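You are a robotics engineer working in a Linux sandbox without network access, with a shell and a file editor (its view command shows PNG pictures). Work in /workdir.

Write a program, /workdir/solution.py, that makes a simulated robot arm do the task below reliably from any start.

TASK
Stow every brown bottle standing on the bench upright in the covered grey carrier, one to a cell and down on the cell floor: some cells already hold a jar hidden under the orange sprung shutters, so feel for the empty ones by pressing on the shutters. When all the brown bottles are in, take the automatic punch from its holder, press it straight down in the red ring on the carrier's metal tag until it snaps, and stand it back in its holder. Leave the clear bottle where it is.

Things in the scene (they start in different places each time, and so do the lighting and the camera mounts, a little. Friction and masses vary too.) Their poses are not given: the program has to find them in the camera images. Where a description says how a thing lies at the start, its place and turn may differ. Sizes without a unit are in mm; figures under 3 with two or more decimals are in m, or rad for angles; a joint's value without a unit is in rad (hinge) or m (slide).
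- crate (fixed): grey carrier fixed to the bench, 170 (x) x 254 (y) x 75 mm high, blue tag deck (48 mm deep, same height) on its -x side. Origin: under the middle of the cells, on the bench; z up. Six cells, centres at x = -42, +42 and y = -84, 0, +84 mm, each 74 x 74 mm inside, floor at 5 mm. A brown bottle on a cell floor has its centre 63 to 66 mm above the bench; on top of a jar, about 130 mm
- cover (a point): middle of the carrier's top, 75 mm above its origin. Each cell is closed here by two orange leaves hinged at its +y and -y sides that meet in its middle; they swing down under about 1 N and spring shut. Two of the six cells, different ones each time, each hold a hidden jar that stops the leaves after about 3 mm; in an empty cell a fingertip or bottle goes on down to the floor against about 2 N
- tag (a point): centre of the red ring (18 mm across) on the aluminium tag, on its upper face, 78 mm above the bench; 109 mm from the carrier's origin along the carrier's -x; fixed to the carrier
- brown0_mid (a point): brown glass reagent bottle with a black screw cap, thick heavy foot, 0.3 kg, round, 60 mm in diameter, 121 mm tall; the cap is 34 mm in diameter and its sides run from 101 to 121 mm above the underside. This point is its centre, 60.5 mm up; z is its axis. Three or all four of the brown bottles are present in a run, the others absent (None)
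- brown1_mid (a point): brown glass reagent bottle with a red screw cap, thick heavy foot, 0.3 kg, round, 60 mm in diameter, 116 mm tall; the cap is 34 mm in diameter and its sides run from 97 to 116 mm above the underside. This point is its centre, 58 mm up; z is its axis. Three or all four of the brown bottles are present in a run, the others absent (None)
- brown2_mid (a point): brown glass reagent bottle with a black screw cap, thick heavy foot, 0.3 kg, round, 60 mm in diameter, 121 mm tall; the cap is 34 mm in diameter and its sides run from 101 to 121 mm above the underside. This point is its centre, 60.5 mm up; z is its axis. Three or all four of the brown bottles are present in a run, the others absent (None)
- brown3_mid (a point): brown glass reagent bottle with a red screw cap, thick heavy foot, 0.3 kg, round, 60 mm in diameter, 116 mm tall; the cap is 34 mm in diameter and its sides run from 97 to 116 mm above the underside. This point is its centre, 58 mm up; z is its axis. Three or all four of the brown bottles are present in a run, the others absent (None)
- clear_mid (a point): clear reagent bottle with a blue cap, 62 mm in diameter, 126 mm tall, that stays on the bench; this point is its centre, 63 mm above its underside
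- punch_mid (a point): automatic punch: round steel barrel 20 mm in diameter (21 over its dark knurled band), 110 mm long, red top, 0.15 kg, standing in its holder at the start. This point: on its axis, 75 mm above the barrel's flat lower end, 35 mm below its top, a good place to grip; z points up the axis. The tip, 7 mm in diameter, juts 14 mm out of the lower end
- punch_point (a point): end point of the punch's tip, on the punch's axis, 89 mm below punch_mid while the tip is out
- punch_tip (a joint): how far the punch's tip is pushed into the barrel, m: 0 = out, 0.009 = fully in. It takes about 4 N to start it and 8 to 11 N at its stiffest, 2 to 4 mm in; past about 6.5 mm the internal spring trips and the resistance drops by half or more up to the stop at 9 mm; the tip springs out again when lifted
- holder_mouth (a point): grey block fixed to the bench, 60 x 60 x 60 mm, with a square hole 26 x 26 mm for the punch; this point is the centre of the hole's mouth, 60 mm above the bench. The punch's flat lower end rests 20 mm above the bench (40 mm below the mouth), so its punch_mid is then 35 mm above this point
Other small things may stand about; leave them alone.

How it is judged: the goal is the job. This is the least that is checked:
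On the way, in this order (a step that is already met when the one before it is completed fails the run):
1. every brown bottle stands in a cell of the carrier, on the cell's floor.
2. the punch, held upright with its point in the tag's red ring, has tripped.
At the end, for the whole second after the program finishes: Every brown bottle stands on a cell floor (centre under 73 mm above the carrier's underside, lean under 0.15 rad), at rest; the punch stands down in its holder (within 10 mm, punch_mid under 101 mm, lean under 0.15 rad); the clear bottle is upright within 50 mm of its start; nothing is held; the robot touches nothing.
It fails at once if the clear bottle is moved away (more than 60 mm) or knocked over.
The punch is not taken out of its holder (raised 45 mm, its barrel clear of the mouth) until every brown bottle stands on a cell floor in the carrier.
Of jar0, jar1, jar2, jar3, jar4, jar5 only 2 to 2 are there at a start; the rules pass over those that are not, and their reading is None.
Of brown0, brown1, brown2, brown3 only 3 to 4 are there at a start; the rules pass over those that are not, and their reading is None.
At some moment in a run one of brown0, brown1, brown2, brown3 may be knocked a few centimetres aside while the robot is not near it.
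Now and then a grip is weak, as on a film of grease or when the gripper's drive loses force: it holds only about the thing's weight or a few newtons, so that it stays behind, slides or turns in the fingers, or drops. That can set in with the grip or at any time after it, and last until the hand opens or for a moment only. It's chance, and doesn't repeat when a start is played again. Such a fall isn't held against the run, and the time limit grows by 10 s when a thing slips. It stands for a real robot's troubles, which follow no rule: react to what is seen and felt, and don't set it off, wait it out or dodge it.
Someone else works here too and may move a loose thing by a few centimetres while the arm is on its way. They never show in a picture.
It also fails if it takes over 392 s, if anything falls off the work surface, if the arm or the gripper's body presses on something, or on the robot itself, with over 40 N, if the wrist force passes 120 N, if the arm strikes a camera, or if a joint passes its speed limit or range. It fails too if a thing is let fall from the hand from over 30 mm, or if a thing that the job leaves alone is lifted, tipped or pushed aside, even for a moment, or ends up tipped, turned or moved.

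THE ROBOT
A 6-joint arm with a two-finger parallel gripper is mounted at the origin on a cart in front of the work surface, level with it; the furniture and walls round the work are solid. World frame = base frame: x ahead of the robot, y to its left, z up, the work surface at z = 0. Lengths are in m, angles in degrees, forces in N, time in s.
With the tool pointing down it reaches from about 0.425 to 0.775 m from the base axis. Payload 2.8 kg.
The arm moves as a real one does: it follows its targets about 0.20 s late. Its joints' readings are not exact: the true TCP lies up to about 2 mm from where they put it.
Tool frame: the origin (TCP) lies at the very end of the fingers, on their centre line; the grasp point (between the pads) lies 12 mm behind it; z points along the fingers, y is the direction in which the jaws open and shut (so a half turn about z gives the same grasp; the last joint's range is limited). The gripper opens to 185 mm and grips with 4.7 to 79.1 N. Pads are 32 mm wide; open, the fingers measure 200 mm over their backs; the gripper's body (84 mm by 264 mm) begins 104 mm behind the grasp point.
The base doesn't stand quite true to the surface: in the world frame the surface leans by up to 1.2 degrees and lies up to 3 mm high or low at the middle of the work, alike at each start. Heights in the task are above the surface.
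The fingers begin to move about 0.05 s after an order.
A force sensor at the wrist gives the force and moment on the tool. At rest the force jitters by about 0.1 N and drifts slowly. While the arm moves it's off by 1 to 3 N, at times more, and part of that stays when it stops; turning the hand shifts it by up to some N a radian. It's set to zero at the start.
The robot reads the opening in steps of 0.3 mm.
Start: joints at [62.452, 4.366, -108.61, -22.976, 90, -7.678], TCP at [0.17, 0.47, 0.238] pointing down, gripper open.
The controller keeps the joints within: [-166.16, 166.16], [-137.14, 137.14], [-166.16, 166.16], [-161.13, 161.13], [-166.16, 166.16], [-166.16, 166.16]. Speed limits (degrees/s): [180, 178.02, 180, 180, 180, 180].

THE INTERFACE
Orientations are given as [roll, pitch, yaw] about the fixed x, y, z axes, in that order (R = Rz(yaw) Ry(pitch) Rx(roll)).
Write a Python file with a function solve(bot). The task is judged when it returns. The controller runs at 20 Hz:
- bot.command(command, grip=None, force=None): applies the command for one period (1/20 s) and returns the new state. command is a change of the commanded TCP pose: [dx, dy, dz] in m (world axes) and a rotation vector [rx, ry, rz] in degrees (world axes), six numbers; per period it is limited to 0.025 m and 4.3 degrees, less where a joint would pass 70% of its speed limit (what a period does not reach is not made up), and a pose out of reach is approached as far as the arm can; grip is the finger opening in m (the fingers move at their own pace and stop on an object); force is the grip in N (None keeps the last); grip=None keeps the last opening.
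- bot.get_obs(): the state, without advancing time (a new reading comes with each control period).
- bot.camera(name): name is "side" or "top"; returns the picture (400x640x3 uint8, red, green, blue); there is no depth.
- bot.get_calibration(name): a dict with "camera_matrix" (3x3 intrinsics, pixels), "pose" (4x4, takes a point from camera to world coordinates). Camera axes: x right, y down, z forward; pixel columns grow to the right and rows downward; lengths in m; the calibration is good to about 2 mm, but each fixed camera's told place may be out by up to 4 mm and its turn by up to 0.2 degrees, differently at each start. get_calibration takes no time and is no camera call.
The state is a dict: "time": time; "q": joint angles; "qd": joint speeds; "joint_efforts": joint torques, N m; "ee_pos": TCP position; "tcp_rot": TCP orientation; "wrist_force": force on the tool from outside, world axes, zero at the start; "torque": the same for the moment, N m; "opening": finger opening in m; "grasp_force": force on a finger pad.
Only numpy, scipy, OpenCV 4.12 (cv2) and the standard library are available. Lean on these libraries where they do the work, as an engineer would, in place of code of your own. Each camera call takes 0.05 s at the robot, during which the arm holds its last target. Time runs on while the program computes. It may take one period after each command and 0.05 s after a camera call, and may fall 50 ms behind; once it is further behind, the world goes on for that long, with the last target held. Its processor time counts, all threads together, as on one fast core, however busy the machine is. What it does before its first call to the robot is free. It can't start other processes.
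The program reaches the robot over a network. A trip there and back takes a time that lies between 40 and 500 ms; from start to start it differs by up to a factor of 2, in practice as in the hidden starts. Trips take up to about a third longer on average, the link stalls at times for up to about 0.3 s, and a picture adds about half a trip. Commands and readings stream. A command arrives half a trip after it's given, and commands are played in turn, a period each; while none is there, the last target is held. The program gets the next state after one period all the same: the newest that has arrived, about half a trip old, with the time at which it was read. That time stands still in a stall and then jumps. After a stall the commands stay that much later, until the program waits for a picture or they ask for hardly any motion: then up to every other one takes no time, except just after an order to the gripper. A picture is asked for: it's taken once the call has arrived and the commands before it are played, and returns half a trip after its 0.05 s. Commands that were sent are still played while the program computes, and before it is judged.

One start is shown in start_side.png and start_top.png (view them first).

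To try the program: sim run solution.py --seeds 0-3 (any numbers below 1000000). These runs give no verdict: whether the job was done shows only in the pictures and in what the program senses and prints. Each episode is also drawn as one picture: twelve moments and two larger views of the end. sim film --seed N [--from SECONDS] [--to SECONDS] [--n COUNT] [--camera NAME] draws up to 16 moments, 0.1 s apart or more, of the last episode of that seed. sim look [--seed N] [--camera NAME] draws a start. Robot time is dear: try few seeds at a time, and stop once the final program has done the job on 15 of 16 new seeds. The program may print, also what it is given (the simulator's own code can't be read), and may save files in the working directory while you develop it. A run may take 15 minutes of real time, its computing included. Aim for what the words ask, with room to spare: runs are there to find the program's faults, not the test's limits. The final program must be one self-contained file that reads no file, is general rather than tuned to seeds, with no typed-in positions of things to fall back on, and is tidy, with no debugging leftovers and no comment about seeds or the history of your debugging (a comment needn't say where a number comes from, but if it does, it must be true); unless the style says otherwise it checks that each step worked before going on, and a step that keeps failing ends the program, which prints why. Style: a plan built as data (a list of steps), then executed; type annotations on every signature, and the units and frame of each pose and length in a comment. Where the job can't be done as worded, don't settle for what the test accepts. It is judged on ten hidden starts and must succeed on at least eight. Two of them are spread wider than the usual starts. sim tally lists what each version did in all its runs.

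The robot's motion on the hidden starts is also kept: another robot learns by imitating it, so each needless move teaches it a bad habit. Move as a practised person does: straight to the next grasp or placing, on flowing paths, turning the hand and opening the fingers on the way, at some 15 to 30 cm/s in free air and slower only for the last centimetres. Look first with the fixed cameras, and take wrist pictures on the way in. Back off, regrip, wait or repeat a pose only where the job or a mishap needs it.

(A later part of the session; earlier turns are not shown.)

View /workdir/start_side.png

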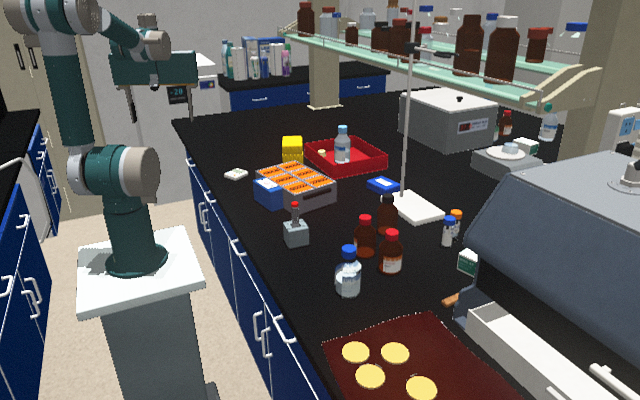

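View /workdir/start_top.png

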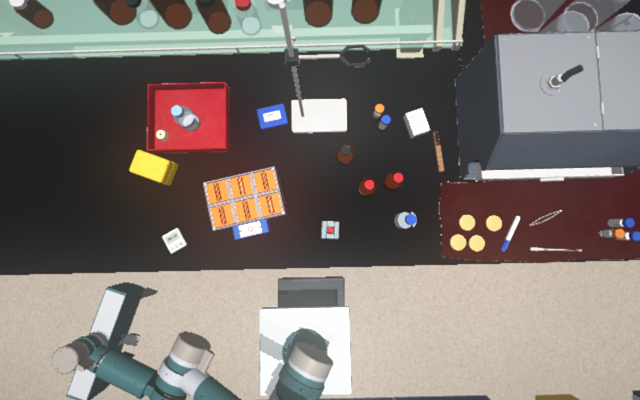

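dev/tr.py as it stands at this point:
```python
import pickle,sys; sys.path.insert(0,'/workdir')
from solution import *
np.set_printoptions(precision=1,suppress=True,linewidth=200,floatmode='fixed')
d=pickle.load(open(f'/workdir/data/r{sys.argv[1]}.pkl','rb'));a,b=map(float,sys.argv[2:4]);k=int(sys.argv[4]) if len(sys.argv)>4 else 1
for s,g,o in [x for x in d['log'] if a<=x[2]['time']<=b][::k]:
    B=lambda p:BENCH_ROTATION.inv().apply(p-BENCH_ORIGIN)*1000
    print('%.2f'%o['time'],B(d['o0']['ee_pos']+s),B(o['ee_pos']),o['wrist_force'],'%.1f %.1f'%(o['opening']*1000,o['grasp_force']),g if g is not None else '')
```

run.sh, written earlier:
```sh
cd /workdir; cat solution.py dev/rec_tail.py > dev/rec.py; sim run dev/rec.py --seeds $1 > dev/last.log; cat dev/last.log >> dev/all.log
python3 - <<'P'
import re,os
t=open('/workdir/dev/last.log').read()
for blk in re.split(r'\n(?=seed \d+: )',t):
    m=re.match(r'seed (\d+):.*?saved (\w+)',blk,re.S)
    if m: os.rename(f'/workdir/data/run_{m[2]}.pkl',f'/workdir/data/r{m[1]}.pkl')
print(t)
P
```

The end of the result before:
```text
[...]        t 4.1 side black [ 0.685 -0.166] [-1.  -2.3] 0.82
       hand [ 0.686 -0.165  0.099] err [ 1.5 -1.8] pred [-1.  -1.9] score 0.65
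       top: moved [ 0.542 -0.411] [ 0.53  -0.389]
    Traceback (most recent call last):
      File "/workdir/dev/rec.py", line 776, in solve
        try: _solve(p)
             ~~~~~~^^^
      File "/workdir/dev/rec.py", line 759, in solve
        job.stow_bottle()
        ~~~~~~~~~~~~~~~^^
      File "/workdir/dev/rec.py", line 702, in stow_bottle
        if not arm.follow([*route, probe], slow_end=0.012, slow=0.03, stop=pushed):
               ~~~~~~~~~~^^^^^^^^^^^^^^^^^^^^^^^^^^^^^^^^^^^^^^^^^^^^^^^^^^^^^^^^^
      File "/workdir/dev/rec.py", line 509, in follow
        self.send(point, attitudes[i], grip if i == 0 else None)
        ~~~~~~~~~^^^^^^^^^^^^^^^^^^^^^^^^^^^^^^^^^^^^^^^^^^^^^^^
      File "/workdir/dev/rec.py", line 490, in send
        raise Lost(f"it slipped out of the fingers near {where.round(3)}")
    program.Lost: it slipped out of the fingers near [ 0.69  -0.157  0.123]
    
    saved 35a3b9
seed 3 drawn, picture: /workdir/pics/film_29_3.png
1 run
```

```bash
cd /workdir; python3 dev/tr.py 3 3.5 9
```

View /workdir/pics/film_29_3.png

```text
3.53 [ 635.4 -102.5  173.9] [577.4 -31.6 185.2] [-0.2 -0.4 -0.3] 74.9 0.0 
3.57 [ 643.6 -112.5  172.6] [582.8 -38.2 184.4] [-0.9 -0.8  0.5] 74.9 0.0 
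3.62 [ 651.6 -122.3  171.4] [592.3 -49.9 183.0] [ 0.3 -1.6 -0.1] 74.9 0.0 
3.69 [ 658.8 -131.1  170.3] [603.2 -63.1 181.4] [ 0.6 -0.8  0.3] 74.9 0.0 
3.74 [ 665.2 -139.0  169.3] [611.4 -73.1 180.1] [ 0.3 -1.1  0.7] 74.9 0.0 
3.79 [ 670.8 -145.7  168.4] [619.5 -83.0 178.9] [ 0.6 -0.3 -0.1] 74.9 0.0 
3.83 [ 675.5 -151.5  167.7] [625.0 -89.7 178.0] [ 0.8 -1.0 -0.4] 74.9 0.0 
3.88 [ 679.3 -156.2  167.1] [ 634.4 -101.2  176.6] [-0.0 -0.9 -0.1] 74.9 0.0 
3.94 [ 682.3 -159.8  166.6] [ 643.6 -112.5  175.2] [ 0.3 -0.8  0.4] 74.9 0.0 
3.98 [ 684.4 -162.4  166.3] [ 649.8 -120.1  174.2] [ 0.8 -2.5  0.3] 74.9 0.0 
4.03 [ 685.6 -163.9  166.1] [ 655.6 -127.2  173.2] [ 1.0 -2.4 -0.1] 74.9 0.0 
4.08 [ 686.1 -164.5  166.0] [ 662.8 -136.3  172.0] [ 0.5 -1.7 -0.1] 74.9 0.0 
4.14 [ 686.1 -164.5  166.0] [ 669.0 -144.1  171.0] [ 1.0 -2.1 -0.9] 74.9 0.0 0.075
4.45 [ 686.1 -164.5  165.2] [ 684.4 -162.9  168.1] [ 0.0 -1.7  0.1] 74.9 0.0 
4.51 [ 686.1 -164.5  163.3] [ 685.1 -163.2  167.9] [ 0.1 -1.5 -0.1] 74.9 0.0 
4.55 [ 686.1 -164.5  160.0] [ 685.5 -163.4  167.7] [ 0.1 -1.3 -0.1] 74.9 0.0 
4.59 [ 686.1 -164.5  155.3] [ 685.7 -163.5  167.6] [ 0.1 -1.5  0.0] 74.9 0.0 
4.63 [ 686.1 -164.5  149.4] [ 685.9 -163.6  167.4] [-0.2 -1.3 -0.1] 74.9 0.0 
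4.70 [ 686.1 -164.5  142.2] [ 685.9 -163.6  166.8] [-0.0 -1.2  0.4] 74.9 0.0 
4.75 [ 686.1 -164.5  134.8] [ 685.8 -163.6  165.7] [-0.4 -1.3 -0.1] 74.9 0.0 
4.81 [ 686.1 -164.5  127.4] [ 687.1 -164.0  164.7] [ 0.1 -1.2  0.5] 74.9 0.0 
4.86 [ 686.1 -164.5  120.9] [ 688.3 -164.4  162.7] [ 0.5 -1.2  1.0] 74.9 0.0 
4.91 [ 686.1 -164.5  115.6] [ 688.5 -164.4  158.6] [ 0.0 -0.8  0.6] 74.9 0.0 
4.96 [ 686.1 -164.5  111.7] [ 688.0 -164.2  152.7] [ 0.2 -1.0  0.2] 74.9 0.0 
4.99 [ 686.1 -164.5  109.0] [ 687.5 -164.1  148.2] [-0.3 -1.5 -0.2] 74.9 0.0 
5.05 [ 686.1 -164.5  106.5] [ 686.9 -164.0  140.4] [ 0.1 -1.8 -0.6] 74.9 0.0 
5.09 [ 686.1 -164.5  104.1] [ 686.7 -164.0  135.0] [-0.0 -2.0 -0.2] 74.9 0.0 
5.14 [ 686.1 -164.5  101.6] [ 686.5 -164.0  128.8] [ 0.2 -1.5 -0.2] 74.9 0.0 
5.19 [ 686.1 -164.5   99.8] [ 686.3 -164.0  123.1] [ 0.0 -1.4 -0.2] 74.9 0.0 
5.24 [ 686.1 -164.5   99.0] [ 686.2 -164.0  118.2] [ 0.3 -2.1 -0.2] 74.9 0.0 
5.31 [ 686.1 -164.5   99.0] [ 686.1 -164.0  113.0] [ 0.4 -1.7 -0.8] 74.9 0.0 0.0
5.62 [ 686.1 -164.5   99.0] [ 686.3 -164.0  100.9] [ 0.2 -1.4 -0.5] 53.0 0.0 
5.67 [ 686.1 -164.5   99.0] [ 686.4 -164.1  100.6] [ 0.0 -1.5 -0.0] 44.0 0.0 
5.72 [ 686.1 -164.5   99.0] [ 686.5 -164.1  100.5] [-0.1 -1.7  0.9] 33.1 9.6 
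5.78 [ 686.1 -164.5   99.8] [ 686.6 -164.1  100.5] [ 0.0 -0.9  0.5] 32.8 12.7 
5.83 [ 686.1 -164.5  101.8] [ 686.6 -164.1  100.5] [-0.2 -0.7  1.0] 32.8 12.7 
5.86 [ 686.1 -164.5  105.2] [ 686.7 -164.2  100.5] [-0.3 -0.9  1.3] 32.8 12.7 
5.92 [ 686.4 -164.1  109.9] [ 686.7 -164.4  100.6] [-0.9 -2.5  2.6] 32.8 14.3 
5.98 [ 687.2 -162.4  115.7] [ 686.7 -164.6  100.6] [-0.5 -1.7  3.1] 32.8 14.3 
6.03 [ 688.8 -159.3  121.4] [ 686.7 -164.6  100.6] [-0.5 -1.8  3.1] 32.8 14.3 
6.08 [ 691.1 -154.8  127.1] [ 686.7 -164.6  100.6] [-0.1 -1.9  3.6] 32.8 14.4 
6.13 [ 694.3 -148.6  132.8] [ 685.5 -164.2  100.3] [ 1.0 -3.1  3.6] 32.8 14.5 
6.17 [ 698.2 -140.8  138.4] [ 684.2 -163.7  100.8] [ 0.1 -1.8 -1.1] 32.8 14.1 
6.20 [ 703.0 -131.4  143.7] [ 683.6 -163.5  101.7] [-0.3 -1.7 -2.5] 32.8 14.0 
6.27 [ 708.4 -120.8  148.5] [ 683.8 -163.2  107.3] [-1.0 -1.7 -2.5] 32.4 14.0 
6.33 [ 714.0 -109.8  152.8] [ 686.2 -161.3  114.7] [-1.1 -2.8 -1.2] 32.1 14.0 
6.38 [719.7 -98.8 156.5] [ 689.9 -157.3  123.0] [ 0.2 -3.6  0.6] 18.4 0.1 
6.42 [724.2 -89.9 159.5] [ 692.6 -152.9  128.2] [ 0.1 -2.4  0.0] 7.8 0.0 
6.47 [727.6 -83.3 161.8] [ 696.2 -146.2  133.7] [-0.5 -2.8  0.2] 2.8 0.0 
6.53 [729.8 -78.8 163.3] [ 701.1 -136.6  140.0] [-1.1 -2.1 -1.0] 0.9 0.0 
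6.58 [731.0 -76.6 164.0] [ 706.3 -127.4  146.5] [-0.5 -1.4  0.7] 0.6 0.0
```

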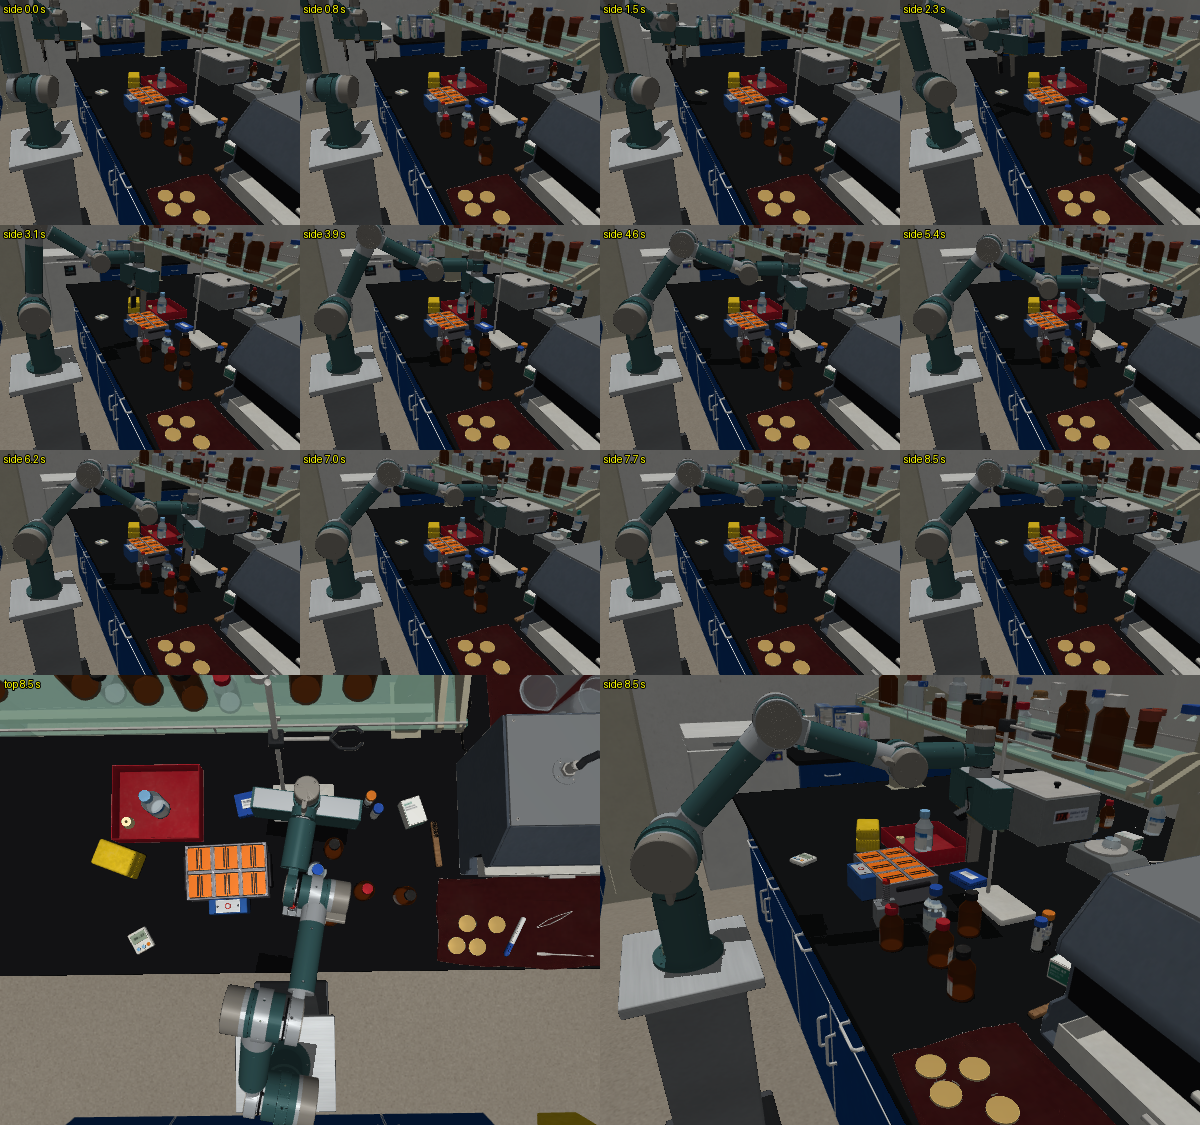

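```bash
cd /workdir; bash dev/run.sh 3;  python3 dev/tr.py 3 5.5 13 2
```

```text
seed 3: ran (23.56 s)
  peaks (forces smoothed over 0.04 s; joint_speed as a share of its limit): {'wrist_N': 44.14, 'joint_speed': 0.26}; upsets: ['brown0 was moved 25 mm at 5.2 s']
  printed:
       hand [0.17  0.466 0.246] err [-1.5 -3.5] pred [0. 0.] score 0.55
    carrier [0.612 0.169] 2 punch [ 0.501 -0.035] clear [ 0.609 -0.113] [('red', [0.549, -0.262]), ('red', [0.468, -0.151]), ('black', [0.685, -0.166]), ('black', [0.542, -0.411])] [-0.4  0.1]
       t 4.1 side black [ 0.685 -0.166] [-1.  -2.3] 0.82
       hand [ 0.686 -0.165  0.099] err [ 1.5 -1.8] pred [-1.  -1.9] score 0.65
       top: moved [ 0.542 -0.411] [ 0.53  -0.389]
       t 9.5 jar in cell 0
       t 14.6 release in cell 1
       hand [0.568 0.254 0.102] err [-0.4  0.1] pred [ 0.9 -1.8] score 0.66
       t 17.5 side red [ 0.468 -0.151] [ 0.2 -2.4] 0.89
       hand [ 0.467 -0.15   0.095] err [ 0.8 -2.1] pred [ 0.5 -1.5] score 0.72
    Traceback (most recent call last):
      File "/workdir/dev/rec.py", line 776, in solve
        try: _solve(p)
             ~~~~~~^^^
      File "/workdir/dev/rec.py", line 759, in solve
        job.stow_bottle()
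        ~~~~~~~~~~~~~~~^^
      File "/workdir/dev/rec.py", line 709, in stow_bottle
        arm.follow([at(xy, CELL_FLOOR - 0.002 + hang)], speed=0.10, slow_end=0.01, slow=0.025)
        ~~~~~~~~~~^^^^^^^^^^^^^^^^^^^^^^^^^^^^^^^^^^^^^^^^^^^^^^^^^^^^^^^^^^^^^^^^^^^^^^^^^^^^
      File "/workdir/dev/rec.py", line 509, in follow
        self.send(point, attitudes[i], grip if i == 0 else None)
        ~~~~~~~~~^^^^^^^^^^^^^^^^^^^^^^^^^^^^^^^^^^^^^^^^^^^^^^^
      File "/workdir/dev/rec.py", line 490, in send
        raise Lost(f"it slipped out of the fingers near {where.round(3)}")
    program.Lost: it slipped out of the fingers near [ 0.498 -0.053  0.121]
    
    saved 35a3b9
seed 3 drawn, picture: /workdir/pics/film_30_3.png
1 run

5.62 [ 686.1 -164.5   99.0] [ 686.3 -164.0  100.9] [ 0.2 -1.4 -0.5] 53.0 0.0 
5.72 [ 686.1 -164.5   99.0] [ 686.5 -164.1  100.5] [-0.1 -1.7  0.9] 33.1 9.6 
5.83 [ 686.1 -164.5  101.8] [ 686.6 -164.1  100.5] [-0.2 -0.7  1.0] 32.8 12.7 
5.92 [ 686.4 -164.1  109.9] [ 686.7 -164.2  100.5] [-0.6 -0.7  1.9] 32.8 12.7 
6.03 [ 688.8 -159.3  121.4] [ 686.7 -164.2  100.5] [-0.5 -0.8  2.0] 32.8 12.7 
6.13 [ 694.3 -148.6  132.8] [ 685.8 -163.9  100.5] [ 2.2 -1.9  4.0] 32.8 12.9 
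6.20 [ 703.0 -131.4  143.7] [ 683.5 -163.2  101.6] [-0.5 -1.7 -4.8] 32.8 12.8 
6.33 [ 714.0 -109.8  152.8] [ 685.7 -161.2  113.9] [-0.7 -2.7 -3.5] 32.8 12.9 
6.42 [725.4 -87.6 159.9] [ 692.0 -152.8  127.1] [-0.2 -2.8 -3.2] 32.8 12.8 
6.53 [736.9 -65.0 165.6] [ 700.6 -136.6  139.1] [-1.1 -2.2 -4.1] 32.8 12.8 
6.63 [748.1 -42.1 170.5] [ 711.5 -117.5  151.6] [ 0.9 -0.5 -1.9] 32.8 12.8 
6.72 [757.2 -18.4 175.5] [721.5 -98.9 159.6] [ 0.6 -1.0 -2.7] 32.8 12.8 
6.83 [763.6   6.2 180.7] [732.6 -76.5 165.5] [-0.3 -1.4 -3.6] 32.8 12.8 
6.92 [766.7  31.4 186.1] [742.4 -56.4 170.1] [ 0.7 -1.6 -3.0] 32.8 12.8 
7.03 [766.1  56.7 191.6] [752.1 -33.5 175.1] [ 1.5 -2.4 -3.5] 32.8 12.8 
7.12 [761.8  81.7 197.1] [759.1 -11.4 179.8] [ 1.6 -0.9 -3.9] 32.8 12.8 
7.23 [754.0 105.8 202.5] [764.5  17.6 185.9] [ 1.5 -1.8 -3.5] 32.8 12.8 
7.32 [743.3 128.9 207.7] [765.6  38.6 190.4] [ 0.5 -1.6 -3.0] 32.8 12.8 
7.43 [729.8 150.5 212.6] [762.8  68.0 194.3] [ 1.5 -1.0 -3.8] 32.8 12.8 
7.53 [714.9 171.3 217.1] [758.7  90.2 199.3] [ 1.2 -0.1 -3.8] 32.8 12.8 
7.63 [699.7 192.0 220.6] [751.4 112.0 205.6] [ 1.5 -0.9 -2.6] 32.8 12.8 
7.72 [684.4 212.9 222.4] [741.2 128.8 208.1] [ 0.2 -2.1 -3.8] 32.8 12.8 
7.82 [671.0 231.2 221.5] [728.4 149.6 212.5] [ 0.1 -2.1 -2.6] 32.8 12.8 
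7.92 [661.1 244.8 217.5] [713.3 172.2 217.6] [-0.3 -1.1 -2.1] 32.8 12.8 
8.02 [655.2 252.9 210.8] [699.9 191.4 220.8] [-0.4 -1.3 -2.0] 32.8 12.8 
8.12 [652.6 256.4 201.4] [685.4 211.5 222.3] [ 0.3 -1.1 -2.1] 32.8 12.8 
8.23 [652.4 256.7 188.6] [671.0 231.3 220.9] [-0.8  0.2 -2.3] 32.8 12.8 
8.32 [652.4 256.7 180.2] [662.6 242.7 217.0] [-0.2 -0.3 -2.4] 32.8 12.8 
8.43 [652.4 256.7 176.5] [656.5 251.0 209.4] [ 0.2 -0.5 -2.9] 32.8 12.8 
8.53 [652.4 256.7 173.5] [654.1 254.2 202.6] [ 0.2 -0.7 -2.6] 32.8 12.8 
8.61 [652.4 256.7 170.5] [653.2 255.4 195.5] [ 0.3 -0.8 -3.1] 32.8 12.8 
8.73 [652.4 256.7 167.7] [652.7 255.9 184.7] [ 0.2 -0.7 -4.1] 32.8 12.8 
8.82 [652.4 256.7 167.0] [652.7 256.3 179.2] [-0.2 -0.9 -3.7] 32.8 12.8 
8.93 [652.4 256.7 167.0] [652.8 256.6 174.9] [ 0.5 -1.1 -3.2] 32.8 12.8 
9.03 [652.4 256.7 167.0] [654.0 257.0 173.4] [-0.4 -1.4  7.2] 32.8 12.9 
9.12 [652.4 256.7 167.0] [654.9 257.2 173.3] [-0.9 -2.8 11.0] 32.8 13.1 
9.22 [652.4 256.7 167.0] [655.4 257.3 173.3] [-1.2 -2.8 12.5] 32.8 13.2 
9.32 [652.4 256.7 167.0] [655.5 257.3 173.3] [-1.4 -3.1 12.9] 32.8 13.2 
9.43 [652.4 256.7 167.0] [655.6 257.3 173.3] [-1.5 -3.1 13.1] 32.8 13.2 
9.53 [652.4 256.7 167.8] [655.6 257.4 173.3] [-1.4 -3.2 13.0] 32.8 13.2 
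9.62 [652.4 256.7 173.0] [655.6 257.3 173.3] [-1.4 -3.2 13.2] 32.8 13.2 
9.72 [652.4 256.7 183.7] [655.6 257.3 173.3] [-1.4 -3.1 13.2] 32.8 13.2 
9.83 [651.9 256.7 199.6] [655.6 257.3 173.3] [-1.1 -3.1 13.6] 32.8 13.3 
9.92 [649.0 256.6 213.4] [654.4 256.8 173.1] [ 0.4 -2.3  8.5] 32.8 13.2 
10.03 [643.6 256.4 220.9] [650.5 255.8 175.4] [-0.7 -0.8 -5.8] 32.8 13.0 
10.13 [635.6 256.1 222.7] [650.0 256.1 188.6] [ 0.5 -0.6 -3.4] 32.8 13.1 
10.22 [623.9 255.7 219.2] [649.0 256.3 201.8] [ 1.0 -1.1 -2.3] 32.8 13.1 
10.33 [607.3 255.1 213.4] [645.2 256.5 214.5] [-0.2 -1.7 -2.5] 32.8 13.0 
10.43 [588.7 254.5 207.0] [639.7 256.7 221.6] [ 0.7 -1.2 -1.9] 32.8 13.1 
10.52 [575.6 254.0 200.4] [629.3 256.1 220.5] [ 0.4 -0.8 -2.5] 32.8 13.0 
10.62 [569.3 253.8 192.7] [613.5 255.5 215.6] [ 0.4 -1.5 -4.0] 32.8 13.0 
10.72 [568.4 253.7 183.1] [598.2 255.0 210.4] [ 0.4 -0.8 -3.7] 32.8 13.0 
10.82 [568.4 253.7 177.8] [584.1 254.6 204.4] [-0.8 -0.3 -2.6] 32.8 13.0 
10.92 [568.4 253.7 174.9] [575.2 254.3 197.3] [-0.8 -1.4 -2.7] 32.8 13.0 
11.03 [568.4 253.7 171.9] [570.5 254.0 189.0] [-0.5 -0.9 -3.8] 32.8 13.0 
11.08 [568.4 253.7 169.0] [569.9 253.9 186.4] [-0.1 -0.6 -3.6] 32.8 13.0 
11.23 [568.4 253.7 167.0] [569.4 254.0 179.6] [-0.0 -0.7 -2.8] 32.8 13.0 
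11.32 [568.4 253.7 167.0] [568.9 254.1 175.8] [-0.0 -0.9 -3.7] 32.8 13.0 
11.43 [568.4 253.7 167.0] [569.0 254.2 173.1] [ 0.2 -1.0 -2.5] 32.8 13.1 
11.53 [568.4 253.7 167.0] [569.1 254.3 170.9] [ 0.1 -0.6 -0.7] 32.8 13.1 
11.62 [568.4 253.7 167.0] [569.0 254.3 169.3] [ 0.2 -0.4 -0.7] 32.8 13.1 
11.73 [568.4 253.7 167.0] [568.9 254.4 168.6] [ 0.2 -0.4 -0.8] 32.8 13.1 
11.82 [568.4 253.7 167.0] [568.8 254.4 168.3] [ 0.3 -0.4 -0.6] 32.8 13.1 
11.93 [568.4 253.7 167.0] [568.8 254.4 168.2] [ 0.3 -0.3 -0.4] 32.8 13.1 
12.03 [568.4 253.7 167.0] [568.7 254.4 168.0] [ 0.3 -0.2 -0.3] 32.8 13.1 
12.13 [568.4 253.7 167.0] [568.7 254.4 168.0] [ 0.3 -0.1 -0.2] 32.8 13.1 
12.22 [568.4 253.7 167.0] [568.7 254.4 168.0] [ 0.2  0.0 -0.1] 32.8 13.1 
12.31 [568.4 253.7 167.0] [568.7 254.3 167.9] [ 0.4 -0.0 -0.1] 32.8 13.1 
12.43 [568.4 253.7 167.0] [568.6 254.3 167.9] [ 0.3 -0.2 -0.0] 32.8 13.1 
12.53 [568.4 253.7 164.4] [568.7 254.3 167.9] [ 0.2 -0.0 -0.1] 32.8 13.1 
12.62 [568.4 253.7 156.9] [568.6 254.3 167.9] [ 0.2 -0.2 -0.1] 32.8 13.1 
12.71 [568.4 253.7 147.3] [568.6 254.4 167.7] [0.2 0.2 0.0] 32.8 13.1 
12.82 [568.4 253.7 137.8] [569.1 254.6 166.6] [-0.3  0.8  1.9] 32.8 13.1 
12.93 [568.4 253.7 128.2] [569.1 254.8 160.7] [0.7 1.2 0.6] 32.8 13.1 
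12.99 [568.4 253.7 118.6] [568.7 254.7 155.5] [ 0.7  0.3 -0.8] 32.8 13.1
```

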